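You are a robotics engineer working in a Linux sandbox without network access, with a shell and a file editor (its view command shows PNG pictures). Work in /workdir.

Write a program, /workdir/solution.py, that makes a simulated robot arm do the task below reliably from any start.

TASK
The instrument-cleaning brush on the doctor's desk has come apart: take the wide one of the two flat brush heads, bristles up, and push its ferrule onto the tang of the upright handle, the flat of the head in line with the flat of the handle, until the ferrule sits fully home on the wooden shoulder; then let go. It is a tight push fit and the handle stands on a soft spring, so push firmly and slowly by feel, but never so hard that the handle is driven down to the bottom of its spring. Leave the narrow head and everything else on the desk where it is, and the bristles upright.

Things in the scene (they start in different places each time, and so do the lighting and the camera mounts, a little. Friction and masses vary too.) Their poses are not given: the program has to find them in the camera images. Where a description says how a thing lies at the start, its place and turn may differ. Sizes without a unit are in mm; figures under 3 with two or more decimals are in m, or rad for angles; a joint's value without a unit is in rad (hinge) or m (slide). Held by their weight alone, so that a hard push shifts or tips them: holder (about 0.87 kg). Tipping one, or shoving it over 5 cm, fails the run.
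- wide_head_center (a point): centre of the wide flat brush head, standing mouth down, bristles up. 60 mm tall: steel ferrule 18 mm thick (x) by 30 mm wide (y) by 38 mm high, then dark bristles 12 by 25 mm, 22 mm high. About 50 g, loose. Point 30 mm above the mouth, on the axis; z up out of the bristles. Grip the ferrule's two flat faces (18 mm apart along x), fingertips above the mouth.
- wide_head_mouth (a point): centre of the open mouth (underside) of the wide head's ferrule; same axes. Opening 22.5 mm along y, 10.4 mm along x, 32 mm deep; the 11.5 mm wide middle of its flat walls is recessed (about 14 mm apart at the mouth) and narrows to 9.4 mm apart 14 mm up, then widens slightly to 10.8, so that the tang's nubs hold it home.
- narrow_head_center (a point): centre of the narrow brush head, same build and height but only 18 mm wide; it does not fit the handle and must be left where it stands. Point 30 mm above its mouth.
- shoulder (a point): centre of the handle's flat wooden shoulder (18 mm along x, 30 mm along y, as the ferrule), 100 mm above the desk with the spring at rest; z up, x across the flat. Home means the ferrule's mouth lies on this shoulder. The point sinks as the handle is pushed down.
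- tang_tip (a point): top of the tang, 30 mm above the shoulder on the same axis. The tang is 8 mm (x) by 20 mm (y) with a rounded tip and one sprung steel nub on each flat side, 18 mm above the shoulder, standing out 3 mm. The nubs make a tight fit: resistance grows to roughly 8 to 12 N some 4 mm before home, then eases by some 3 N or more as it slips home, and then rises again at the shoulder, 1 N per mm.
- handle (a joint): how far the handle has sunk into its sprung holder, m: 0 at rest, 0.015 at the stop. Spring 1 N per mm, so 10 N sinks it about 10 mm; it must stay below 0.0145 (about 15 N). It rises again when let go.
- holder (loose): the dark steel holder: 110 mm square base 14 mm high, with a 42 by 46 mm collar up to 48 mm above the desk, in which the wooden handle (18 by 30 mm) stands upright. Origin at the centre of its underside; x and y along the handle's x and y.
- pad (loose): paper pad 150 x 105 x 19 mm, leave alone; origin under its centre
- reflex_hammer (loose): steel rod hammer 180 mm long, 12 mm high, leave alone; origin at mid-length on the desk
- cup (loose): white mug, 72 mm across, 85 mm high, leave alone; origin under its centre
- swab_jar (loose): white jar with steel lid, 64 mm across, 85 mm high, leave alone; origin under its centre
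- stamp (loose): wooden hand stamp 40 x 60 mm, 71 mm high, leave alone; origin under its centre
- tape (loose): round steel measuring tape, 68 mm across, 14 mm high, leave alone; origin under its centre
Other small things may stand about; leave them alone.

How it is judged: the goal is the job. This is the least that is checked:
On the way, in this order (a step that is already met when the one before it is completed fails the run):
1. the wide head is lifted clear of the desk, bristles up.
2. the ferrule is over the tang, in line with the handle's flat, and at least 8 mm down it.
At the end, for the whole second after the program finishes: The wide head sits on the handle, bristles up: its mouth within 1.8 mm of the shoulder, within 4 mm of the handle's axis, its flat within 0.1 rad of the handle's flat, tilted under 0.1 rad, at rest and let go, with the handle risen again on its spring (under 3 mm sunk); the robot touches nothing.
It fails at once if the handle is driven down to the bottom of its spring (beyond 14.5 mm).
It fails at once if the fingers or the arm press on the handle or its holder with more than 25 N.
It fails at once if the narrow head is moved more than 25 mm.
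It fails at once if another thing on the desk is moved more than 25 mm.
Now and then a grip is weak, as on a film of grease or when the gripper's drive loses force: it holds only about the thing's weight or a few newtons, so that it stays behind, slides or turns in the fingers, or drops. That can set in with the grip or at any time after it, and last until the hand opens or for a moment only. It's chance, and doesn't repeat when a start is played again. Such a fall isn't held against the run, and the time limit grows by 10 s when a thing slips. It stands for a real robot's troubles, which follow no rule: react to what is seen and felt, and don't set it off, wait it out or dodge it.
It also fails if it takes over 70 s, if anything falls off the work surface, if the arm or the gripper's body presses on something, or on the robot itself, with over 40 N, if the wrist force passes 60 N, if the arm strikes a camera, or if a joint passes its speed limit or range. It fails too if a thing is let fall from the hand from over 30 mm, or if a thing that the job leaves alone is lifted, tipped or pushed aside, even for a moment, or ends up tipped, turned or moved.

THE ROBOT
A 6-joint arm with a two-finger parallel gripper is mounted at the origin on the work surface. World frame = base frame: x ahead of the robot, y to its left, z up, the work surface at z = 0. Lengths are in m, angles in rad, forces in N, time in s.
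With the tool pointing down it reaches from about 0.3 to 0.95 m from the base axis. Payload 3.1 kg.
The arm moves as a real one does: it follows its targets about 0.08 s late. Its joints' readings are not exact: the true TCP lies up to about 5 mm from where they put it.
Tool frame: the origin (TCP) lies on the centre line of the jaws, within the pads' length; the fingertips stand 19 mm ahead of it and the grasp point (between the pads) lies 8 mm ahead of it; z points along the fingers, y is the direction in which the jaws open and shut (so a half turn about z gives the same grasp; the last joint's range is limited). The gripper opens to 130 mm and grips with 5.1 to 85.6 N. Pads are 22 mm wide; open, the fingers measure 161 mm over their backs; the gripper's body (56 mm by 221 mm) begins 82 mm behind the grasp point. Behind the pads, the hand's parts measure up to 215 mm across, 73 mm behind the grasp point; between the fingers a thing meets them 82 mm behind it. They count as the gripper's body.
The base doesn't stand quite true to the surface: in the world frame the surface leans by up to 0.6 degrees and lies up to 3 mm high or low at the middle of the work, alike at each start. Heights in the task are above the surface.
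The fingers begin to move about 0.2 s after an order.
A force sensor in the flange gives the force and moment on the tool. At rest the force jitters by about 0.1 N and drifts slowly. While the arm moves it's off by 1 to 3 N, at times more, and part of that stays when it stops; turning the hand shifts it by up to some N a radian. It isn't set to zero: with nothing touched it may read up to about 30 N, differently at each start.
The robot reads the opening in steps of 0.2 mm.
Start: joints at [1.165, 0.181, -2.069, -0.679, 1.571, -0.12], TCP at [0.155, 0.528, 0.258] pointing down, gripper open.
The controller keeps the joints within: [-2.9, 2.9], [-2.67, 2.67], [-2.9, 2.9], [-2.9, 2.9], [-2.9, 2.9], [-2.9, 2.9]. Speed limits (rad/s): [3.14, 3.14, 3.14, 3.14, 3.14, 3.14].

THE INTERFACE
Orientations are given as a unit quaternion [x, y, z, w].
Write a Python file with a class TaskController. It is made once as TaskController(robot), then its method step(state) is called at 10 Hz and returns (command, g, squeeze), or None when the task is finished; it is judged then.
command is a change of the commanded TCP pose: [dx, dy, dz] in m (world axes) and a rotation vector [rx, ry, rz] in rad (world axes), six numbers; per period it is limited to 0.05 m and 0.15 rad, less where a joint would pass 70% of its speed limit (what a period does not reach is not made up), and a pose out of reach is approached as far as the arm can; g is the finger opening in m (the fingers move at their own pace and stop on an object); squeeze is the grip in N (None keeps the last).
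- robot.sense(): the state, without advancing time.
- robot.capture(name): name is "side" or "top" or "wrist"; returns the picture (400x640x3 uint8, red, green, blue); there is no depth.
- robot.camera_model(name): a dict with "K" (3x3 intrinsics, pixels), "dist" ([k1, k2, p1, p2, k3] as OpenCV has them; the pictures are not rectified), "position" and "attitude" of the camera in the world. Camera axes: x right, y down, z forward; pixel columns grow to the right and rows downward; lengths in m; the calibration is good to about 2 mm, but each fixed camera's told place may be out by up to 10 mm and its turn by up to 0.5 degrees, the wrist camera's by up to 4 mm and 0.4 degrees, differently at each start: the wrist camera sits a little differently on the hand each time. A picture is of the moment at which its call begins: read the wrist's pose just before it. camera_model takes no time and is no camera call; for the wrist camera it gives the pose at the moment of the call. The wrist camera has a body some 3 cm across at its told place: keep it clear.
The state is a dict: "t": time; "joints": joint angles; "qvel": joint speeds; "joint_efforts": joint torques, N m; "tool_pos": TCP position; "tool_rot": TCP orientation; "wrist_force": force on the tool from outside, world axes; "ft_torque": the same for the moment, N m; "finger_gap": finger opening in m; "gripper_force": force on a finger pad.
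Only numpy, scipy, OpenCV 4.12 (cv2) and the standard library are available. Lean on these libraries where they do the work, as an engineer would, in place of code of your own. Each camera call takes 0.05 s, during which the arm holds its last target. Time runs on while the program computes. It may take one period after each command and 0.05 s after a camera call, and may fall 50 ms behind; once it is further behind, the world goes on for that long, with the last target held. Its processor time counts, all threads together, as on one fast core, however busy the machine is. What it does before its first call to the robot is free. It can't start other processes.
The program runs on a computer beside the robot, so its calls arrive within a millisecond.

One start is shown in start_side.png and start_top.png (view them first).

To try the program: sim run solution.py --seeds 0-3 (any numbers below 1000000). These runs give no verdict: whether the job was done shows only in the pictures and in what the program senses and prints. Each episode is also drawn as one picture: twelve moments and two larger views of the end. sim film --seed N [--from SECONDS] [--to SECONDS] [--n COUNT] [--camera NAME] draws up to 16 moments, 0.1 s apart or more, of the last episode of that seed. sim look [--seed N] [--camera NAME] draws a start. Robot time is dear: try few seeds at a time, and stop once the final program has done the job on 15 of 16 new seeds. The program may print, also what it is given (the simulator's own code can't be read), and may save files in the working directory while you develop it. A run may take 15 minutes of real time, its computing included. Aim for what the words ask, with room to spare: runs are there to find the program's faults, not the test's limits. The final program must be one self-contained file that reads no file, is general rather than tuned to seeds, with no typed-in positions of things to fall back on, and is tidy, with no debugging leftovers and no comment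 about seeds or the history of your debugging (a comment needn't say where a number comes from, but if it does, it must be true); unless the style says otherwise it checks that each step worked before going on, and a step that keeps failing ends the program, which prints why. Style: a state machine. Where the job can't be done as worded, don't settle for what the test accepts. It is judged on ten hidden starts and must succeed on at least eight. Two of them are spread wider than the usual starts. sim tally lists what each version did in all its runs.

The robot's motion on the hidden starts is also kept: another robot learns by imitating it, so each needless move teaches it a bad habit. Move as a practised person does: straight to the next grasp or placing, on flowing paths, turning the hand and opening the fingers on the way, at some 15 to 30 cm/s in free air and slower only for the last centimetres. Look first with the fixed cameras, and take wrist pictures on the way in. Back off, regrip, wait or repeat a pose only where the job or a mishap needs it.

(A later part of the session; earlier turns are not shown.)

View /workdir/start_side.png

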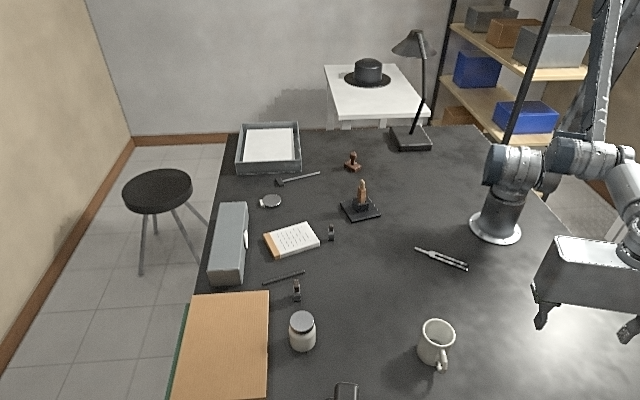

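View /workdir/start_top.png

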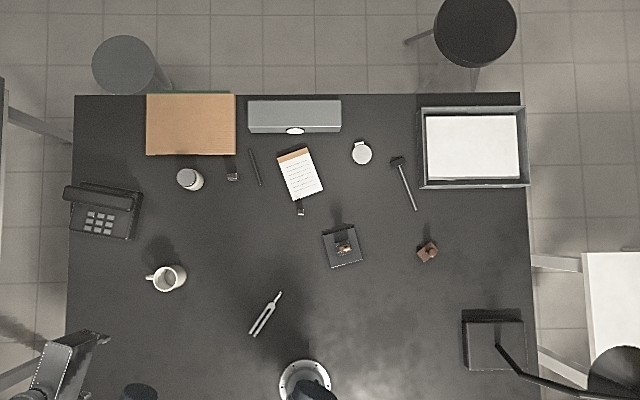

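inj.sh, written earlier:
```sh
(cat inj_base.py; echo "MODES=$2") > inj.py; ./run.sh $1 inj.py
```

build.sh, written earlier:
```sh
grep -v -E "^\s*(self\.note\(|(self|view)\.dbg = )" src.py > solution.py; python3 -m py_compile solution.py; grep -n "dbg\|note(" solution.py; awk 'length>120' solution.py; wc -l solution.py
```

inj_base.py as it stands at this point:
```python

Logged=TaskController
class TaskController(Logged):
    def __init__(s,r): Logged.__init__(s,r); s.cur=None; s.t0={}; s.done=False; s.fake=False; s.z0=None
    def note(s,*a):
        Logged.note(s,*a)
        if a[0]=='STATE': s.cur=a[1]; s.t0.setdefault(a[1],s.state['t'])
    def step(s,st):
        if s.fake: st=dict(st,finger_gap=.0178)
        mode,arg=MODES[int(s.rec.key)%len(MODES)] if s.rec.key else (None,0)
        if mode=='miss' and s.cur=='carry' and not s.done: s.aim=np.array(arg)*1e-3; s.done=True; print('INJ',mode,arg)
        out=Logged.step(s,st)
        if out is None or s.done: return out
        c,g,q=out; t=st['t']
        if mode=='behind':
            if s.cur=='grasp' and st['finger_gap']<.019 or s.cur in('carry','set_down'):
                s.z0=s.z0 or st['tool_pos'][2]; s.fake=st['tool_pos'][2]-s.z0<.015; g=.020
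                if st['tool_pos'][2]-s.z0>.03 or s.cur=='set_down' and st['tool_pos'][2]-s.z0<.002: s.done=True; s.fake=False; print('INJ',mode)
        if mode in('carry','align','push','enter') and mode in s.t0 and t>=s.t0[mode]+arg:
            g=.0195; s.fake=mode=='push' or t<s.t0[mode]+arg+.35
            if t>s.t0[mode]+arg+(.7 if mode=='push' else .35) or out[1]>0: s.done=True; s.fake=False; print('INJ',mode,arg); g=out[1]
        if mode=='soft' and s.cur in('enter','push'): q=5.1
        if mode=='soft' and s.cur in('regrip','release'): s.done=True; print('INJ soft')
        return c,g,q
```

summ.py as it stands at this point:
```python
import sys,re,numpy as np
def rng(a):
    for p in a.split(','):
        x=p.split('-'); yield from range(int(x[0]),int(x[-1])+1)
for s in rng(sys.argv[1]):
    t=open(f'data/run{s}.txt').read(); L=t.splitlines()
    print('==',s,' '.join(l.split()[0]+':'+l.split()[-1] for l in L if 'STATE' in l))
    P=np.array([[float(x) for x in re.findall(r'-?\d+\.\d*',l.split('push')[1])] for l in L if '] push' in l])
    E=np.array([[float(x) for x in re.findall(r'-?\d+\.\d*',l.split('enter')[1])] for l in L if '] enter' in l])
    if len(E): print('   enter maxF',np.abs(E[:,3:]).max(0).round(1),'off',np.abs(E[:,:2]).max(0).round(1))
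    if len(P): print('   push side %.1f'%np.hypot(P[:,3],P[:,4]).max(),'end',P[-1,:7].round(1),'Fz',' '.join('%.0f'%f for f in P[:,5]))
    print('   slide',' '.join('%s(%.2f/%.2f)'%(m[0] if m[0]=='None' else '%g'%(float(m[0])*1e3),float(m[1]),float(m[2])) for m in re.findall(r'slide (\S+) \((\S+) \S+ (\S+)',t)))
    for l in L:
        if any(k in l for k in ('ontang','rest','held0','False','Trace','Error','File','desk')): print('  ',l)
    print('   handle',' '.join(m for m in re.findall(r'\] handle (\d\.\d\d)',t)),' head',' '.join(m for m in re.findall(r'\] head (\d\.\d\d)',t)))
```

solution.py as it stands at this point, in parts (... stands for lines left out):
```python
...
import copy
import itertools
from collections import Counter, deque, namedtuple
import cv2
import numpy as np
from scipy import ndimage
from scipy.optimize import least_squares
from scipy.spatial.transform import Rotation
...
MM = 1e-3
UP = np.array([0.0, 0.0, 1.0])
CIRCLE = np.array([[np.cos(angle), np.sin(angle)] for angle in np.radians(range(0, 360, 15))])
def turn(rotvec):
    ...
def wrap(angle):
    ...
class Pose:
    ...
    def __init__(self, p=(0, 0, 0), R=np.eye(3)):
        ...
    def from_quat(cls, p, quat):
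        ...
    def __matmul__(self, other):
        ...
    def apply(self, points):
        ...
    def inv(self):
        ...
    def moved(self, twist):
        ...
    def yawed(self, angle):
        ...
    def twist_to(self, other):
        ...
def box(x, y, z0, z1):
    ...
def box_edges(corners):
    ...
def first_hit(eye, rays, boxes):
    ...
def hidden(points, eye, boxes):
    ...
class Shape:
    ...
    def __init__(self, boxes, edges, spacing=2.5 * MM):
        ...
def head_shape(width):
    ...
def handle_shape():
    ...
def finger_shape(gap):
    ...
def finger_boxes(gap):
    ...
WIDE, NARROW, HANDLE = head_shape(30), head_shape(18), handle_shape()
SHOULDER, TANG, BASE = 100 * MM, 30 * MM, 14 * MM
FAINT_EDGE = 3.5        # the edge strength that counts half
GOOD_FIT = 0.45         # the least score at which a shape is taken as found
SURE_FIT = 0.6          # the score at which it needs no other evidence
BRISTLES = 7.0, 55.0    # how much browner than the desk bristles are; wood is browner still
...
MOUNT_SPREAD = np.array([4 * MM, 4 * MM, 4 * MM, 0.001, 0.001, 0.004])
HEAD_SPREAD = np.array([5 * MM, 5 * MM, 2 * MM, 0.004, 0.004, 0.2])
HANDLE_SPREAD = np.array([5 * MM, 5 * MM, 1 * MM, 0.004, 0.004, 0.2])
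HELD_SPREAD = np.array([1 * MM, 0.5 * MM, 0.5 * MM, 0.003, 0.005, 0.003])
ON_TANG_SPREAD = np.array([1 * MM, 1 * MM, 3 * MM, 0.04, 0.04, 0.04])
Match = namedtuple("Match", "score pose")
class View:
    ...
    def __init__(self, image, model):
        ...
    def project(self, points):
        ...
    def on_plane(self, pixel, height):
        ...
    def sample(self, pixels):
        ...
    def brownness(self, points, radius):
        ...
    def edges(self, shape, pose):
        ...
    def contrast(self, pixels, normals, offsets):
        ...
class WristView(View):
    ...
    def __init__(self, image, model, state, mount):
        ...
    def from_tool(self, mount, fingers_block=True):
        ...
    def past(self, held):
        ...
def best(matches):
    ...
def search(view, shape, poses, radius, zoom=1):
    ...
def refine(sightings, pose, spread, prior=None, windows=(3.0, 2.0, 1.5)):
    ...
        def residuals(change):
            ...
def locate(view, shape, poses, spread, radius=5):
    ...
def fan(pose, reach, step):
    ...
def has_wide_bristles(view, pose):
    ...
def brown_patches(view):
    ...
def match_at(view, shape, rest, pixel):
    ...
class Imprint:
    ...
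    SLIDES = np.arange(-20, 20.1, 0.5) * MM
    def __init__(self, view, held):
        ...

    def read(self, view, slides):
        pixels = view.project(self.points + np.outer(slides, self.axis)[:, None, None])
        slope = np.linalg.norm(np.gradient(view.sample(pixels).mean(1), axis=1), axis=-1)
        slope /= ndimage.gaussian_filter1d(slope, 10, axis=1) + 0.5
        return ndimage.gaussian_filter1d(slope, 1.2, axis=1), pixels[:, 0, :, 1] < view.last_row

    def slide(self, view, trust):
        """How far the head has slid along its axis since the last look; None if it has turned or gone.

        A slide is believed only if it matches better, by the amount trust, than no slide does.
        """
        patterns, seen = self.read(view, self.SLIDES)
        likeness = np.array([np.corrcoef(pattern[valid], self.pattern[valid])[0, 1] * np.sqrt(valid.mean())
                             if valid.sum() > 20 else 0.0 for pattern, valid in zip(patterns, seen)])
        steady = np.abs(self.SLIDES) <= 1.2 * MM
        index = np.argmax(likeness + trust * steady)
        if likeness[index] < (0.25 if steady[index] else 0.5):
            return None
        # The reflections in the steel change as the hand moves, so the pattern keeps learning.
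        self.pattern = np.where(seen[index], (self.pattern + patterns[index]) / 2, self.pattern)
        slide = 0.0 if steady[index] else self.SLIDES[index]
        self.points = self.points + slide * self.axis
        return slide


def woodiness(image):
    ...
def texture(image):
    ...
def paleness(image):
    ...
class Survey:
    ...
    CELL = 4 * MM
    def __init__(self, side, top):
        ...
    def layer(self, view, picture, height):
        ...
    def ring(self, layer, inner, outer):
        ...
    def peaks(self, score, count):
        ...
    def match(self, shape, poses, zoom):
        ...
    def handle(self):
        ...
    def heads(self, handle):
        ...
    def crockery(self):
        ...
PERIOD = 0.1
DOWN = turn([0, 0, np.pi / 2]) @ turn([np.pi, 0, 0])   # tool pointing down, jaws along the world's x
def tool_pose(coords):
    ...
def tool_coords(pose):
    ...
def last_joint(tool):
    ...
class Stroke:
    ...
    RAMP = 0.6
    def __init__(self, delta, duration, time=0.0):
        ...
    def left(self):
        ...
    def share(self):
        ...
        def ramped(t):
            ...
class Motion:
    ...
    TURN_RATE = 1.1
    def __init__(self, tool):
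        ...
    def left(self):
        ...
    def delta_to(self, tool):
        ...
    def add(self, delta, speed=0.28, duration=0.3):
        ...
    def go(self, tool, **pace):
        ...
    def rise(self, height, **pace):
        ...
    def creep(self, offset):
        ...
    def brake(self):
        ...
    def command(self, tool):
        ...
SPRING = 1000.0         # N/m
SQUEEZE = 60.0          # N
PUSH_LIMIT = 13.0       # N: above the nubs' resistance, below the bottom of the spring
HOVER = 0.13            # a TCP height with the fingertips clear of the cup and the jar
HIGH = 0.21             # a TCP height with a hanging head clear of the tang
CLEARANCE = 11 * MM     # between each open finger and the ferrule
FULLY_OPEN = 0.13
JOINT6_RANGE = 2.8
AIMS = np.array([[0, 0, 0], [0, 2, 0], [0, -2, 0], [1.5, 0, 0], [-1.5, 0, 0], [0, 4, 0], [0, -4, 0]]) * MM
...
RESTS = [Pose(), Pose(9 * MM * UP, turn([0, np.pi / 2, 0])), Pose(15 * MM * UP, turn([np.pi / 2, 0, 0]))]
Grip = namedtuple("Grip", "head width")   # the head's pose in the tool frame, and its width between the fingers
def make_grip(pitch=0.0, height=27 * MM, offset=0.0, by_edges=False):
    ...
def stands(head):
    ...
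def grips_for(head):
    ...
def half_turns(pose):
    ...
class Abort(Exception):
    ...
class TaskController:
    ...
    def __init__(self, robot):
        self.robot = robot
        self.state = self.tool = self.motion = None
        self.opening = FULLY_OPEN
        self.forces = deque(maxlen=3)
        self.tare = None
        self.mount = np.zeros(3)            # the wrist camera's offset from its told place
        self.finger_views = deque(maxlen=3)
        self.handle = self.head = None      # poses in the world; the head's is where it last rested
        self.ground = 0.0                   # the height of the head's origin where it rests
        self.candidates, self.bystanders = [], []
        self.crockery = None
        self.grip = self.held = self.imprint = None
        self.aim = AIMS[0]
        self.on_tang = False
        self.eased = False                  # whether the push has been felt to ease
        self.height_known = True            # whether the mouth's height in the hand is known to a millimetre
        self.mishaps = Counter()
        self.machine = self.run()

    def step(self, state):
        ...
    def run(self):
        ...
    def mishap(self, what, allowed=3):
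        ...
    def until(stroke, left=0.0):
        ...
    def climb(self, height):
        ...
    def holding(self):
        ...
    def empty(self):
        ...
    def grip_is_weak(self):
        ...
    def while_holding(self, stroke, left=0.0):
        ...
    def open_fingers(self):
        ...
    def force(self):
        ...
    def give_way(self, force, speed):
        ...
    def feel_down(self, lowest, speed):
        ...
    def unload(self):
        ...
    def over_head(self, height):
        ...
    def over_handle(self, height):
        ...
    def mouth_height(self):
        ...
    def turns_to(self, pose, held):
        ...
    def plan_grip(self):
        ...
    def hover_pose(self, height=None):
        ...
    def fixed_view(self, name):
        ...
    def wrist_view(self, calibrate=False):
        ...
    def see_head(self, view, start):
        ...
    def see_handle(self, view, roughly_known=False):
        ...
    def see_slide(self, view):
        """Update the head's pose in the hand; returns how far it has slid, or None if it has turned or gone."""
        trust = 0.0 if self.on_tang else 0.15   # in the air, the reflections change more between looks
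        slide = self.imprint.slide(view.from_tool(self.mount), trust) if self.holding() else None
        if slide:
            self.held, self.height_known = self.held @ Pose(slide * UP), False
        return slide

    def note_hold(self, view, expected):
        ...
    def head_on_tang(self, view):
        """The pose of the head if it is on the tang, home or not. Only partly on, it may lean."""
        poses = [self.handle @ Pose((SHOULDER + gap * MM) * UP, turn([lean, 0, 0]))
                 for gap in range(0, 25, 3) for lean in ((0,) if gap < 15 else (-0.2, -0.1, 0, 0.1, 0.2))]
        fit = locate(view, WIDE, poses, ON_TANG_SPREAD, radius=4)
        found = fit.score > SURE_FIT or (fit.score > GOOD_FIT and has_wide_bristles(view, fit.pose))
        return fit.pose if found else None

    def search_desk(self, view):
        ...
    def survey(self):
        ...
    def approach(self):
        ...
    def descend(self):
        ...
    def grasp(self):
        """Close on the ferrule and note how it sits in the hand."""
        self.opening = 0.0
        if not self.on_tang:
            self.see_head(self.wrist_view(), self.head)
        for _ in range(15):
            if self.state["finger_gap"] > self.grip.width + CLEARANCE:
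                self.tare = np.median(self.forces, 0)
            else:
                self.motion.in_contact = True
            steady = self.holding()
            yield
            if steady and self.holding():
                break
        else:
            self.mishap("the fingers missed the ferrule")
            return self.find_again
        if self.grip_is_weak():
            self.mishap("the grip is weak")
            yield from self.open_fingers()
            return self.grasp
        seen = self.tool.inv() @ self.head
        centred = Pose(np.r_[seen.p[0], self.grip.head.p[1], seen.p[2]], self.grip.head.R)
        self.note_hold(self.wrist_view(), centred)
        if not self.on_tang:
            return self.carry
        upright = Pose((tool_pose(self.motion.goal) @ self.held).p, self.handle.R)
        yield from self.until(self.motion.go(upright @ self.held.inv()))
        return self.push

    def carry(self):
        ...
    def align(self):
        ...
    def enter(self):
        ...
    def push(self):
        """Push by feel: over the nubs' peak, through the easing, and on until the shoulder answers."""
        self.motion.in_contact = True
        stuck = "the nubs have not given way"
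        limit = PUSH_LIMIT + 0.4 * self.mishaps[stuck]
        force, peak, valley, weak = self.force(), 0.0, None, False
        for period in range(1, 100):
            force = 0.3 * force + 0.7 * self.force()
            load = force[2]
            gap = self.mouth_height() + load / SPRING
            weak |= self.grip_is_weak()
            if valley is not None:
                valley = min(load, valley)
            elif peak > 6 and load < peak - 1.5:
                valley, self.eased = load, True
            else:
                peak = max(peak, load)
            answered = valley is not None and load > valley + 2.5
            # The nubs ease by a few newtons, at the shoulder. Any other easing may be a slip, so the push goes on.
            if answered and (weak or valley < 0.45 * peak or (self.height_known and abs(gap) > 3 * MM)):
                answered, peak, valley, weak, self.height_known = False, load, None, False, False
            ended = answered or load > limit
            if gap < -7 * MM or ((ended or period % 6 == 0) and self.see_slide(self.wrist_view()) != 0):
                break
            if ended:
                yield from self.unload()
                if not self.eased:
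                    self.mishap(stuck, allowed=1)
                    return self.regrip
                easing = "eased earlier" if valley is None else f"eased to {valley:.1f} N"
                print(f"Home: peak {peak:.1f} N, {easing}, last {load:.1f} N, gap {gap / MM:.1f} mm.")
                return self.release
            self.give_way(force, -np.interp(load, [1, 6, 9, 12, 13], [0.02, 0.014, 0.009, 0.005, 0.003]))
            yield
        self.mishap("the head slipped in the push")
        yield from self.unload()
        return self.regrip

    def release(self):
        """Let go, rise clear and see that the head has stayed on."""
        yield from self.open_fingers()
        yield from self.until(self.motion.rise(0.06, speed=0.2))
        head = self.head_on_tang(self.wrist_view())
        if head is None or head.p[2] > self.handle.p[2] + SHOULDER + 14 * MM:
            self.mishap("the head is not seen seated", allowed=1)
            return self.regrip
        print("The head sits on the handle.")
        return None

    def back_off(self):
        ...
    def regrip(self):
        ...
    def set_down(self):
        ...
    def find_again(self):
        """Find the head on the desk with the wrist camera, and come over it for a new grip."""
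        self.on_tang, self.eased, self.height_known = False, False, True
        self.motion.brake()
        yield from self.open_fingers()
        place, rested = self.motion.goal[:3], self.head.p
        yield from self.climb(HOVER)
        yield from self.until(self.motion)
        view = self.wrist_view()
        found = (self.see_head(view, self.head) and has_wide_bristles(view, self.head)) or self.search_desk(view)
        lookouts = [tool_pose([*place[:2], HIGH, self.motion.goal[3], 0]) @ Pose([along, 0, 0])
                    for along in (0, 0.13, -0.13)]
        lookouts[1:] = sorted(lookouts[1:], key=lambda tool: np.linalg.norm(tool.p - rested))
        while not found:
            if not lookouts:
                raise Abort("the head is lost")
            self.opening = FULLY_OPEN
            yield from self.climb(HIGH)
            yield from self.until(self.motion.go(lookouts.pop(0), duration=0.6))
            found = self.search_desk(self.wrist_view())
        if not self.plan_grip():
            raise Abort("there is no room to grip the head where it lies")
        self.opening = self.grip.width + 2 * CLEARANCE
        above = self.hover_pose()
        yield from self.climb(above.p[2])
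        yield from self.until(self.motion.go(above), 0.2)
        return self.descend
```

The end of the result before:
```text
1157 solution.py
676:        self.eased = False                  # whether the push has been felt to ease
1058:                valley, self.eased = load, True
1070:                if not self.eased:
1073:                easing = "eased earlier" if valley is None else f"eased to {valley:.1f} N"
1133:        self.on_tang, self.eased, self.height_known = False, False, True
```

```bash
cd /workdir && python3 - <<'P'
s=open('inj_base.py').read()
s=s.replace("        if s.fake: st=","        if MODES[0][0]=='dip': st=dict(st,gripper_force=60.0)\n        if s.fake: st=")
s=s.replace("        if mode=='soft' and s.cur in('enter'","        if mode=='dip' and 'push' in s.t0 and t>s.t0['push']+arg:\n            q=5.1\n            if t>s.t0['push']+arg+.35: s.done=True; print('INJ dip')\n        if mode=='soft' and s.cur in('enter'")
open('inj_base.py','w').write(s)
P
./inj.sh 107,106 "[('dip',1.5)]"; python3 summ.py 106,107 | cut -c1-300
```

```text
seed 107: ran (18.72 s, 0.32 s of it while the program computed)
  peaks : {'wrist_N': 13.4, 'joint_speed': 0.42}
    INJ dip
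    10.8 s: the head slipped in the push
    Home: peak 11.5 N, eased to 9.9 N, last 12.8 N, gap 8.7 mm.
    The head sits on the handle.
seed 106: ran (17.02 s, 0.28 s of it while the program computed)
  peaks : {'wrist_N': 11.58, 'joint_speed': 0.35}
    10.0 s: the head slipped in the push
    INJ dip
    Home: peak 11.8 N, eased to 8.0 N, last 11.0 N, gap 3.2 mm.
    The head sits on the handle.
2 run
== 106 0.00:survey 0.00:approach 3.17:descend 4.17:grasp 4.72:carry 6.33:align 7.12:enter 8.18:push 10.38:regrip 11.12:grasp 11.97:push 14.68:release
   enter maxF [0.4 0.3 0.8] off [0.2 0.9]
   push side 5.0 end [ 0.7  0.8 -7.9 -2.   0.7 11.   3.2] Fz 1 1 1 2 3 4 6 6 7 8 8 8 9 9 10 8 8 5 0 1 2 4 5 6 8 9 9 10 11 11 12 11 8 8 8 10 10 11
   slide 0(0.98/0.51) 0(0.58/0.29) 0(0.89/0.44) 0(0.94/0.44) 0(0.99/0.43) 0(0.98/0.43) 0(0.99/0.42) 10(0.03/0.82) 0(0.97/0.48) 0(0.98/0.48) 0(0.95/0.44) 0(0.99/0.44)
   4.72 [7] held0 [ 0.0309 -0.0422 35.6109] [-0.0283 -0.     35.6107]
   10.68 [16] ontang 0.7023 [  1.0281   0.9628 108.937 ] [ 0.0074 -0.0052  0.0224] True True [26. 24.]
   11.62 [17] held0 [ 0.3493  0.0382 35.5023] [ 0.2681 -0.     35.5428]
   15.68 [22] ontang 0.7517 [  0.045    1.0393 103.5502] [-0.0004 -0.0055  0.0087] True True [14. 17. 18. 18. 20.]
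   handle 0.69 0.76 0.67  head 0.70 0.73 0.74 0.67
== 107 0.00:survey 0.00:approach 3.07:descend 4.07:grasp 4.62:carry 6.42:align 7.22:enter 8.27:push 11.32:regrip 12.17:grasp 13.02:push 16.37:release
   enter maxF [0.8 0.9 0.5] off [0.3 0.6]
   push side 6.4 end [ 1.   0.  -4.1 -1.3  1.6 12.8  8.7] Fz 1 0 1 1 3 4 4 5 5 6 7 8 9 9 10 9 9 9 8 8 9 9 10 11 1 1 2 4 5 6 7 8 9 9 9 10 11 12 11 11 12 11 10 10 11 11 11 12 12 13
   slide 0(0.93/0.48) 0(0.65/0.37) 0(0.83/0.44) 0(0.95/0.51) 0(0.97/0.55) 0(0.96/0.52) 0(0.99/0.54) 0(0.76/0.75) 2(0.69/0.83) 0(0.97/0.48) 0(0.98/0.52) 0(0.99/0.54) 0(0.93/0.61) 0(0.98/0.58)
   4.62 [8] held0 [-1.1869 -0.0278 36.1185] [-1.0908 -0.     36.1385]
   11.62 [18] ontang 0.6905 [ -0.2027   0.1342 114.4376] [-0.1001  0.0091  0.0088] True True [37. 26.]
   12.67 [19] held0 [-0.2417  0.1351 35.0678] [-0.4133 -0.     35.0396]
   17.37 [25] ontang 0.7093 [ -0.6579   0.7264 105.2446] [0.0121 0.0012 0.009 ] True True [31. 30. 29. 24. 20.]
   handle 0.78 0.76 0.75  head 0.77 0.73 0.75 0.67
```

```bash
cd /workdir && grep -E "push|ontang" data/run107.txt | cut -c1-130 | tail -42; python3 -c "
import cv2,glob,numpy as np
fs=sorted(glob.glob('pics/film_*_107.png'));print(fs)
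ims=[cv2.resize(cv2.imread(f)[790:1000,260:370],None,fx=4,fy=4,interpolation=cv2.INTER_CUBIC) for f in fs]
cv2.imwrite('cmp.png',np.hstack(ims))"
```

View /workdir/cmp.png

```text
9.47 [14] push [0.8422 0.1255 1.312 ] [-0.6104  0.4278  7.8085] 9.1205 0.0178 60.0000
9.62 [15] push [0.9097 0.0501 0.2767] [-0.7565  0.5766  8.8381] 9.1148 0.0178 60.0000
9.72 [15] push [ 0.8913 -0.0191 -0.6496] [-0.9238  0.6883  8.8619] 8.2123 0.0178 60.0000
9.82 [15] push [ 0.9294 -0.0816 -1.4907] [-1.6374  1.0058  9.7099] 8.2192 0.0178 60.0000
9.92 [15] push [ 0.7793 -0.101  -2.4679] [-0.9479  0.5909  8.8496] 6.3818 0.0180 60.0000
10.02 [15] push [ 0.7302 -0.0523 -3.3064] [-0.2652  0.6193  8.5305] 5.2241 0.0180 60.0000
10.12 [15] push [ 0.7301 -0.0202 -4.2426] [-0.3402  0.2903  8.6265] 4.3840 0.0180 60.0000
10.27 [16] push [ 0.7467  0.0133 -5.2562] [-0.5159 -0.0044  8.3476] 3.0914 0.0180 60.0000
10.37 [16] push [ 0.7338  0.021  -6.2057] [-0.6148  0.1476  8.2762] 2.0706 0.0180 60.0000
10.47 [16] push [ 0.8386 -0.0054 -7.0974] [-1.0711  0.6069  8.7622] 1.6648 0.0178 60.0000
10.57 [16] push [ 0.852  -0.0421 -8.025 ] [-1.0791  0.605   9.1888] 1.1638 0.0178 60.0000
10.67 [16] push [ 0.8718 -0.0789 -8.8382] [-0.8538  0.57    9.7867] 0.9485 0.0178 60.0000
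10.77 [16] push [ 0.9057 -0.1088 -9.5868] [-0.8744  0.7074 11.0208] 1.4340 0.0178 60.0000
11.62 [18] ontang 0.6905 [ -0.2027   0.1342 114.4376] [-0.1001  0.0091  0.0088] True True [37. 26.]
13.02 [19] STATE push
13.02 [19] push [ 0.629  -0.3909 14.6167] [1.2354 4.2056 0.843 ] 15.4597 0.0175 60.0000
13.12 [19] push [ 0.6151 -0.4183 14.4359] [1.2874 4.1858 0.592 ] 15.0279 0.0175 60.0000
13.22 [19] push [ 0.7933 -0.0644 13.2669] [0.9202 5.4473 1.6751] 14.9420 0.0175 60.0000
13.32 [19] push [ 1.1903 -0.5478 11.8291] [-1.152   5.6542  3.5445] 15.3736 0.0175 60.0000
13.42 [19] push [ 1.2129 -0.5238 10.198 ] [-2.1594  6.0612  5.2262] 15.4242 0.0175 60.0000
13.52 [19] push [ 1.229  -0.4714  8.9149] [-2.2488  5.5622  6.2197] 15.1346 0.0175 60.0000
13.67 [20] push [ 1.2683 -0.4058  7.8356] [-2.5279  4.8518  7.0158] 14.8514 0.0175 60.0000
13.77 [20] push [ 1.2785 -0.3365  6.9482] [-2.2713  3.8321  7.9979] 14.9461 0.0175 60.0000
13.87 [20] push [ 1.2487 -0.3022  6.1014] [-1.8951  3.1089  8.9584] 15.0598 0.0175 60.0000
13.97 [20] push [ 1.2438 -0.2773  5.366 ] [-1.8516  2.6264  9.2497] 14.6157 0.0175 60.0000
14.07 [20] push [ 1.2071 -0.345   4.7012] [-1.6216  1.7013  9.4845] 14.1857 0.0175 60.0000
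14.17 [20] push [ 1.2208 -0.3697  4.0621] [-1.5724  2.0799 10.2584] 14.3204 0.0175 60.0000
14.32 [21] push [ 1.222  -0.3747  3.4028] [-1.9442  1.9995 10.9867] 14.3894 0.0175 60.0000
14.42 [21] push [ 1.2098 -0.3688  2.8919] [-2.0269  1.8919 11.5401] 14.4320 0.0175 60.0000
14.52 [21] push [ 1.1627 -0.37    2.4283] [-1.3369  1.7492 11.1367] 13.5650 0.0175 60.0000
14.62 [21] push [ 1.108  -0.4062  1.9276] [-0.9034  1.4383 11.1815] 13.1091 0.0175 60.0000
14.72 [21] push [ 1.1148 -0.4103  1.4338] [-0.6147  1.2893 11.5123] 12.9461 0.0175 60.0000
14.82 [21] push [ 1.0781 -0.3459  0.8421] [-0.5756  1.7318 10.8538] 11.6959 0.0175 60.0000
14.97 [22] push [ 0.869   0.0245 -0.1831] [-0.2539  2.0946 10.0711] 9.8880 0.0175 60.0000
15.07 [22] push [ 0.9116  0.0426 -0.7497] [-0.3788  1.7204  9.9322] 9.1825 0.0175 60.0000
15.17 [22] push [ 0.9528  0.0493 -1.414 ] [-0.5262  1.6019 10.5126] 9.0986 0.0175 60.0000
15.27 [22] push [ 0.97    0.0415 -2.0738] [-0.7984  1.3214 10.8241] 8.7502 0.0175 60.0000
15.37 [22] push [ 0.9841  0.0338 -2.6734] [-1.1134  1.5048 11.2643] 8.5908 0.0175 60.0000
15.47 [22] push [ 0.997   0.0314 -3.2178] [-1.2199  1.3687 11.6646] 8.4468 0.0175 60.0000
15.62 [23] push [ 1.0054  0.0244 -3.7075] [-0.9111  1.5217 12.1831] 8.4756 0.0175 60.0000
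15.72 [23] push [ 1.0072  0.0259 -4.1085] [-1.2597  1.6209 12.8293] 8.7208 0.0175 60.0000
17.37 [25] ontang 0.7093 [ -0.6579   0.7264 105.2446] [0.0121 0.0012 0.009 ] True True [31. 30. 29. 24. 20.]
['pics/film_123_107.png', 'pics/film_124_107.png', 'pics/film_126_107.png']
```

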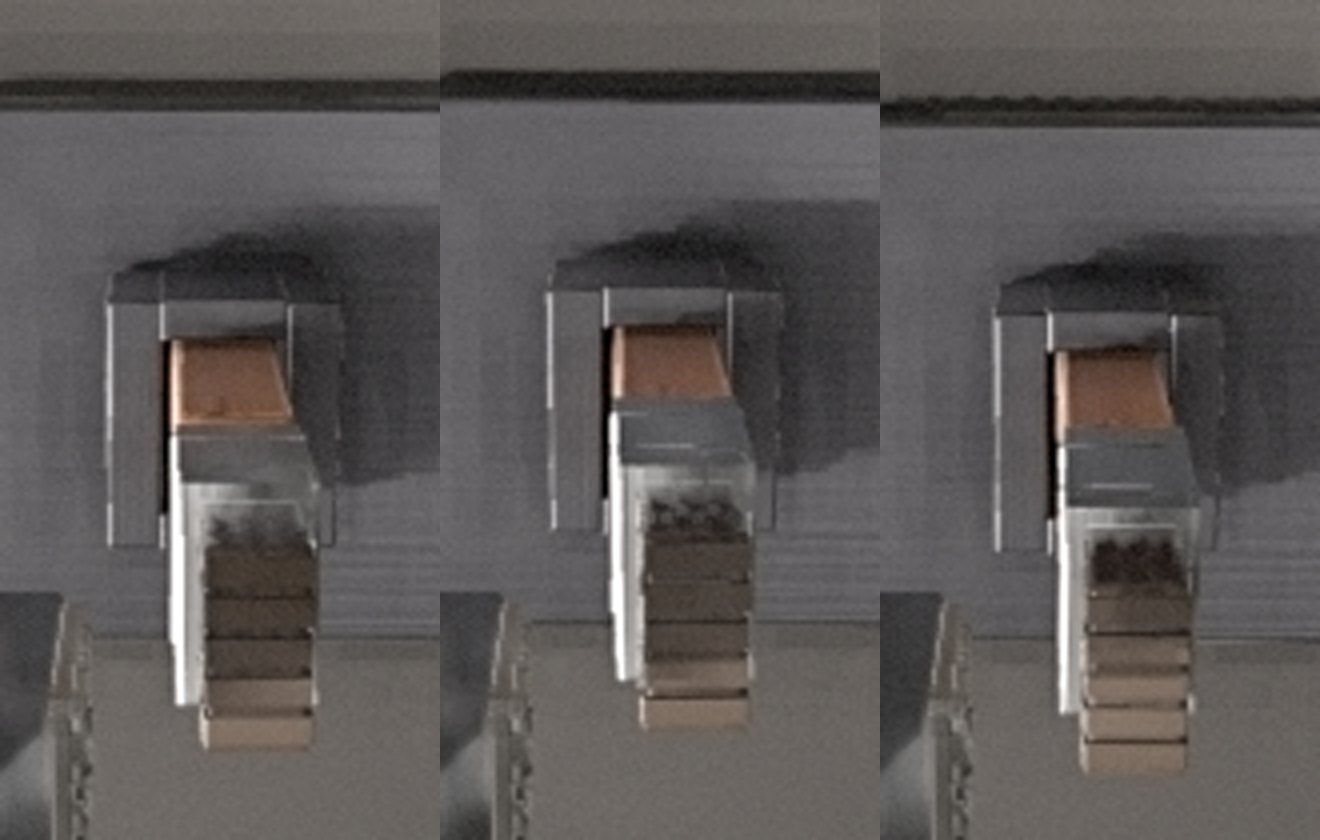

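```bash
cd /workdir && python3 - <<'P'
s=open('src.py').read()
def rep(a,b):
    global s
    assert s.count(a)==1,a
    s=s.replace(a,b)
rep('''        stuck = "the nubs have not given way"
        limit = PUSH_LIMIT + 0.4 * self.mishaps[stuck]
        force, peak, valley, weak = self.force(), 0.0, None, False
''','''        force, peak, valley, weak = self.force(), 0.0, None, False
        peak_height = self.mouth_height()
''')
rep('''            load = force[2]
            gap = self.mouth_height() + load / SPRING
''','''            load, height = force[2], self.mouth_height()
            gap = height + load / SPRING
''')
rep('''            weak |= self.grip_is_weak()
''','''            weak |= self.grip_is_weak()
            self.wedged |= load > 6
''')
rep('''            elif peak > 6 and load < peak - 1.5:
                valley, self.eased = load, True
            else:
                peak = max(peak, load)
''','''            elif load > peak:
                peak, peak_height = load, height
            elif peak > 6 and peak - load + 0.3 * SPRING * (peak_height - height) > 1.8:
                valley, self.eased = load, True   # the force has dropped, or has long failed to rise
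''')
rep('''                answered, peak, valley, weak, self.height_known = False, load, None, False, False
            ended = answered or load > limit
''','''                answered, peak, valley, weak, self.height_known = False, 0.0, None, False, False
            on_nubs = self.height_known and gap > 3 * MM
            ended = answered or load > PUSH_LIMIT + 0.4 * on_nubs
''')
rep('''                    self.mishap(stuck, allowed=1)
''','''                    yield from self.open_fingers()
                    self.mishap("the nubs were not felt to give way", allowed=1)
''')
rep('''        self.eased = False                  # whether the push has been felt to ease
''','''        self.wedged = False                 # whether the head has been pushed so far that the nubs hold it upright
        self.eased = False                  # whether the push has been felt to ease
''')
rep("        self.on_tang, self.eased, self.height_known = False, False, True\n","        self.on_tang = self.wedged = self.eased = False\n        self.height_known = True\n")
rep('''        poses = [self.handle @ Pose((SHOULDER + gap * MM) * UP, turn([lean, 0, 0]))
                 for gap in range(0, 25, 3) for lean in ((0,) if gap < 15 else (-0.2, -0.1, 0, 0.1, 0.2))]
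''','''        poses = [self.handle @ Pose((SHOULDER + gap * MM) * UP, turn([lean, 0, 0])) for gap in range(0, 25, 3)
                 for lean in ((0,) if gap < 15 or self.wedged else (-0.2, -0.1, 0, 0.1, 0.2))]
''')
open('src.py','w').write(s)
P
sh build.sh
# replay the easing rule over all logged pushes
python3 - <<'P'
import re,glob,numpy as np
for f in sorted(glob.glob('/workdir/data/run*.txt')):
    for k,seg in enumerate(open(f).read().split('STATE push')[1:]):
        P=[[float(x) for x in re.findall(r'-?\d+\.\d*',l.split('push')[1])] for l in seg.split('STATE')[0].splitlines() if '] push' in l]
        peak,valley,ph=0,None,0; ev=[]
        for i,p in enumerate(P):
            if len(p)<7: break
            h,L,g=p[2],p[5],p[6]
            if valley is not None: valley=min(valley,L)
            elif L>peak: peak,ph=L,h
            elif peak>6 and peak-L+.3*(ph-h)>1.8: valley=L; ev.append('ease@%d pk%.1f gap%.1f'%(i,peak,g))
            if valley is not None and L>valley+2.5: ev.append('ans@%d v%.1f gap%.1f'%(i,valley,g)); peak,valley=0,None
        print(f.split('/')[-1],k,len(P),ev)
P
```

```text
1161 solution.py
run1.txt 0 25 ['ease@20 pk11.3 gap1.8', 'ans@24 v7.1 gap-0.8']
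run106.txt 0 18 ['ease@16 pk9.6 gap6.4']
run106.txt 1 20 ['ease@14 pk11.8 gap4.3', 'ans@19 v8.0 gap3.2']
run107.txt 0 24 ['ease@17 pk9.7 gap4.4', 'ans@23 v8.3 gap1.4']
run107.txt 1 26 ['ease@18 pk11.5 gap9.9', 'ans@25 v9.9 gap8.7']
run11.txt 0 25 ['ease@19 pk11.0 gap3.2', 'ans@24 v7.4 gap0.8']
run12.txt 0 28 ['ease@21 pk11.7 gap1.7', 'ans@27 v8.5 gap-1.4']
run13.txt 0 18 ['ease@15 pk7.7 gap3.4']
run13.txt 1 16 ['ease@11 pk8.9 gap3.7', 'ans@15 v6.6 gap1.6']
run14.txt 0 21 ['ease@16 pk9.1 gap4.1', 'ans@20 v6.1 gap0.5']
run15.txt 0 26 ['ease@16 pk10.8 gap14.3', 'ans@21 v9.5 gap13.6']
run15.txt 1 16 []
run17.txt 0 23 ['ease@17 pk9.9 gap4.1', 'ans@22 v7.3 gap2.0']
run18.txt 0 18 ['ease@14 pk7.6 gap3.6', 'ans@17 v5.4 gap3.0']
run19.txt 0 24 ['ease@20 pk11.2 gap5.4', 'ans@23 v7.1 gap6.1']
run2.txt 0 25 ['ease@20 pk10.5 gap1.5', 'ans@24 v7.9 gap0.9']
run20.txt 0 33 []
run3.txt 0 25 ['ease@20 pk10.7 gap0.4', 'ans@24 v7.8 gap-0.5']
run32.txt 0 23 ['ease@18 pk9.1 gap-2.2', 'ans@22 v6.6 gap-3.8']
run36.txt 0 25 ['ease@19 pk10.6 gap1.1', 'ans@24 v7.9 gap-0.2']
run4.txt 0 28 ['ease@22 pk10.5 gap1.4', 'ans@27 v8.2 gap0.6']
run46.txt 0 25 ['ease@19 pk10.5 gap-0.1', 'ans@24 v7.4 gap-1.6']
run7.txt 0 17 ['ease@12 pk7.5 gap1.2']
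run7.txt 1 20 ['ease@14 pk10.6 gap2.2', 'ans@19 v7.6 gap-0.6']
run8.txt 0 26 ['ease@20 pk10.7 gap1.6', 'ans@25 v7.4 gap0.2']
run9.txt 0 28 ['ease@22 pk11.2 gap2.7', 'ans@27 v8.2 gap-0.8']
```

```bash
cd /workdir && grep "] push" data/run20.txt | tail -20 | cut -c1-110; python3 - <<'P'
s=open('/workdir/src.py').read()
def rep(a,b):
    global s
    assert s.count(a)==1,a
    s=s.replace(a,b)
rep("def slide(self, view, trust):","def slide(self, view, strict):")
rep("A slide is believed only if it matches better, by the amount trust, than no slide does.","Strict is for a hand that has barely moved: the reflections stay put, so the match must be close.")
rep('''        index = np.argmax(likeness + trust * steady)
        if likeness[index] < (0.25 if steady[index] else 0.5):
''','''        trust, least = (0.0, 0.8) if strict else (0.15, 0.25)
        index = np.argmax(likeness + trust * steady)
        if likeness[index] < (least if steady[index] else 0.5):
''')
rep('''        trust = 0.0 if self.on_tang else 0.15   # in the air, the reflections change more between looks
''','')
rep("view.from_tool(self.mount), trust)","view.from_tool(self.mount), self.on_tang)")
open('/workdir/src.py','w').write(s)
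P
sh build.sh
```

```text
18.98 [23] push [ 0.2731  1.3595 -1.6726] [ 0.4813 -0.9856  7.9223] 6.2497 0.0175 59.9968
19.08 [23] push [ 0.2565  1.3836 -2.683 ] [ 0.7135 -1.0946  8.8284] 6.1453 0.0175 59.9968
19.18 [23] push [ 0.2323  1.3996 -3.6208] [ 0.9402 -0.7938  9.3708] 5.7500 0.0175 59.9975
19.28 [23] push [ 0.2424  1.4405 -4.511 ] [ 0.731  -0.7674  9.631 ] 5.1200 0.0175 59.9972
19.38 [23] push [ 0.1977  1.4397 -5.2381] [ 1.4349 -0.7645  9.9209] 4.6828 0.0175 59.9972
19.53 [24] push [ 0.1535  1.4461 -5.9301] [ 1.8056 -1.185  10.7979] 4.8678 0.0175 59.9971
19.63 [24] push [ 0.1688  1.4489 -6.5793] [ 1.7159 -0.8425 11.142 ] 4.5628 0.0175 59.9976
19.73 [24] push [ 0.1478  1.4377 -7.111 ] [ 1.9155 -0.4115 11.6486] 4.5376 0.0175 59.9977
19.83 [24] push [ 0.2279  1.4495 -7.7834] [ 1.6505 -0.066  10.699 ] 2.9155 0.0178 60.0001
19.93 [24] push [ 0.2446  1.4581 -8.3862] [ 1.3356  0.0327 10.3379] 1.9517 0.0178 60.0037
20.03 [24] push [ 0.245   1.4814 -9.0228] [ 1.1001  0.2065 10.5672] 1.5444 0.0178 60.0050
20.18 [25] push [ 0.2347  1.4921 -9.6674] [ 1.3445  0.5647 11.0683] 1.4009 0.0178 60.0052
20.28 [25] push [  0.2215   1.4857 -10.2245] [ 1.7063  0.4535 11.3719] 1.1474 0.0178 60.0049
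20.38 [25] push [  0.2215   1.4874 -10.7811] [ 1.7799  0.8919 11.5904] 0.8094 0.0178 60.0055
20.48 [25] push [  0.2126   1.4888 -11.2624] [ 1.72    1.0695 12.15  ] 0.8876 0.0178 60.0056
20.58 [25] push [  0.2061   1.4734 -11.7096] [ 2.0602  1.2239 12.5824] 0.8728 0.0178 60.0057
20.68 [25] push [  0.2006   1.4725 -12.1206] [ 2.1141  1.7395 12.7283] 0.6077 0.0178 60.0055
20.83 [26] push [  0.2119   1.4736 -12.6218] [ 1.9345  1.8816 12.7286] 0.1067 0.0178 60.0076
20.93 [26] push [  0.1964   1.4829 -12.9946] [ 1.9738  1.6971 12.7926] -0.2021 0.0178 60.0072
21.03 [26] push [  0.1885   1.4901 -13.3883] [ 2.1737  1.4748 13.0541] -0.3342 0.0178 60.0088
1161 solution.py
```

```bash
cd /workdir && sed -i 's/0.3 \* SPRING \* (peak_height - height) > 1.8/0.4 * SPRING * (peak_height - height) > 1.6/' src.py && sh build.sh && python3 - <<'P'
import re,glob,numpy as np
for f in sorted(glob.glob('/workdir/data/run*.txt')):
    for k,seg in enumerate(open(f).read().split('STATE push')[1:]):
        P=[[float(x) for x in re.findall(r'-?\d+\.\d*',l.split('push')[1])] for l in seg.split('STATE')[0].splitlines() if '] push' in l]
        peak,ph=0,0; st=[0]
        for i,p in enumerate(P):
            if len(p)<7: break
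            h,L=p[2],p[5]
            if L>peak: peak,ph=L,h; st.append(0)
            elif peak>6: st[-1]=max(st[-1],peak-L+.4*(ph-h))
        print(f.split('/')[-1],k,[round(x,1) for x in st if x])
P
sim run solution.py --seeds 200-207 | grep -v "drawn\|printed"
```

```text
1161 solution.py
run1.txt 0 [0.5, 4.9]
run106.txt 0 [6.5]
run106.txt 1 [4.9]
run107.txt 0 [3.3]
run107.txt 1 [3.1]
run11.txt 0 [0.4, 4.4]
run12.txt 0 [0.3, 3.9]
run13.txt 0 [3.6]
run13.txt 1 [0.5, 0.4, 3.3]
run14.txt 0 [0.5, 4.1]
run15.txt 0 [0.7, 2.0]
run15.txt 1 []
run17.txt 0 [3.8]
run18.txt 0 [3.2]
run19.txt 0 [0.3, 4.8]
run2.txt 0 [0.5, 3.5]
run20.txt 0 [1.8]
run3.txt 0 [0.4, 0.7, 3.8]
run32.txt 0 [3.8]
run36.txt 0 [0.9, 3.4]
run4.txt 0 [0.7, 0.9, 3.1]
run46.txt 0 [0.8, 3.9]
run7.txt 0 [10.8]
run7.txt 1 [0.4, 3.7]
run8.txt 0 [0.5, 3.7]
run9.txt 0 [0.3, 4.2]
seed 200: ran (17.27 s, 0.27 s of it while the program computed)
  peaks (forces smoothed over 0.04 s; joint_speed as a share of its limit): {'wrist_N': 11.57, 'joint_speed': 0.5}
    Home: peak 11.8 N, eased to 7.5 N, last 10.5 N, gap 0.3 mm.
    The head sits on the handle.
seed 201: ran (14.36 s, 0.26 s of it while the program computed)
  peaks (forces smoothed over 0.04 s; joint_speed as a share of its limit): {'wrist_N': 12.62, 'joint_speed': 0.32}
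    Home: peak 13.2 N, eased to 8.9 N, last 11.4 N, gap 1.1 mm.
    The head sits on the handle.
seed 202: ran (13.98 s, 0.28 s of it while the program computed)
  peaks (forces smoothed over 0.04 s; joint_speed as a share of its limit): {'wrist_N': 9.93, 'joint_speed': 0.48}
    Home: peak 10.0 N, eased to 6.7 N, last 9.8 N, gap -0.3 mm.
    The head sits on the handle.
seed 203: ran (13.62 s, 0.27 s of it while the program computed)
  peaks (forces smoothed over 0.04 s; joint_speed as a share of its limit): {'wrist_N': 9.38, 'joint_speed': 0.25}
    Home: peak 8.7 N, eased to 6.0 N, last 8.8 N, gap -0.4 mm.
    The head sits on the handle.
seed 204: ran (13.23 s, 0.28 s of it while the program computed)
  peaks (forces smoothed over 0.04 s; joint_speed as a share of its limit): {'wrist_N': 10.39, 'joint_speed': 0.37}
    Home: peak 10.4 N, eased to 7.5 N, last 10.7 N, gap 0.6 mm.
    The head sits on the handle.
seed 205: ran (14.33 s, 0.28 s of it while the program computed)
  peaks (forces smoothed over 0.04 s; joint_speed as a share of its limit): {'wrist_N': 10.68, 'joint_speed': 0.27}
    Home: peak 10.8 N, eased to 7.9 N, last 10.7 N, gap 0.7 mm.
    The head sits on the handle.
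seed 206: ran (14.77 s, 0.28 s of it while the program computed)
  peaks (forces smoothed over 0.04 s; joint_speed as a share of its limit): {'wrist_N': 12.95, 'joint_speed': 0.28}
    Home: peak 12.8 N, eased to 9.9 N, last 12.7 N, gap -0.1 mm.
    The head sits on the handle.
seed 207: ran (18.35 s, 0.25 s of it while the program computed)
  peaks (forces smoothed over 0.04 s; joint_speed as a share of its limit): {'wrist_N': 12.69, 'joint_speed': 0.37}
    12.3 s: the nubs were not felt to give way
    Home: peak 11.2 N, eased to 8.1 N, last 10.6 N, gap 1.6 mm.
    The head sits on the handle.
8 run
```

```bash
cd /workdir && cp $(ls -t pics/film_*_200.png | head -1) f200.png; sim run solution.py --seeds 208-215 | grep -v "drawn\|printed"; python3 -c "
import cv2,glob,numpy as np
ims=[cv2.resize(cv2.imread(sorted(glob.glob(f'pics/film_*_{s}.png'))[-1])[830:1000,265:370],None,fx=2.4,fy=2.4,interpolation=cv2.INTER_CUBIC) for s in range(200,216)]
cv2.imwrite('cmp.png',np.vstack([np.hstack(ims[:8]),np.hstack(ims[8:])]))"
```

View /workdir/f200.png

View /workdir/cmp.png

```text
seed 208: ran (14.59 s, 0.24 s of it while the program computed)
  peaks (forces smoothed over 0.04 s; joint_speed as a share of its limit): {'wrist_N': 11.75, 'joint_speed': 0.32}
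    Home: peak 12.8 N, eased to 8.9 N, last 11.6 N, gap 0.2 mm.
    The head sits on the handle.
seed 209: ran (18.57 s, 0.33 s of it while the program computed)
  peaks (forces smoothed over 0.04 s; joint_speed as a share of its limit): {'wrist_N': 12.53, 'joint_speed': 0.47}
    12.0 s: the nubs were not felt to give way
    Home: peak 12.8 N, eased to 8.4 N, last 11.4 N, gap 1.0 mm.
    The head sits on the handle.
seed 210: ran (14.72 s, 0.33 s of it while the program computed)
  peaks (forces smoothed over 0.04 s; joint_speed as a share of its limit): {'wrist_N': 12.12, 'joint_speed': 0.5}
    Home: peak 12.4 N, eased to 9.4 N, last 12.0 N, gap -0.3 mm.
    The head sits on the handle.
seed 211: ran (14.9 s, 0.3 s of it while the program computed)
  peaks (forces smoothed over 0.04 s; joint_speed as a share of its limit): {'wrist_N': 12.47, 'joint_speed': 0.35}
    Home: peak 13.1 N, eased to 8.8 N, last 11.7 N, gap 1.0 mm.
    The head sits on the handle.
seed 212: ran (14.28 s, 0.28 s of it while the program computed)
  peaks (forces smoothed over 0.04 s; joint_speed as a share of its limit): {'wrist_N': 11.47, 'joint_speed': 0.36}
    Home: peak 12.0 N, eased to 8.4 N, last 11.0 N, gap 0.6 mm.
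    The head sits on the handle.
seed 213: ran (14.68 s, 0.28 s of it while the program computed)
  peaks (forces smoothed over 0.04 s; joint_speed as a share of its limit): {'wrist_N': 12.45, 'joint_speed': 0.42}
    Home: peak 12.9 N, eased to 8.7 N, last 11.7 N, gap 0.9 mm.
    The head sits on the handle.
seed 214: ran (14.09 s, 0.29 s of it while the program computed)
  peaks (forces smoothed over 0.04 s; joint_speed as a share of its limit): {'wrist_N': 9.42, 'joint_speed': 0.24}
    Home: peak 8.0 N, eased to 5.2 N, last 8.8 N, gap -1.7 mm.
    The head sits on the handle.
seed 215: ran (14.1 s, 0.25 s of it while the program computed)
  peaks (forces smoothed over 0.04 s; joint_speed as a share of its limit): {'wrist_N': 11.19, 'joint_speed': 0.27}
    Home: peak 11.5 N, eased to 7.6 N, last 10.4 N, gap 0.8 mm.
    The head sits on the handle.
8 run
```

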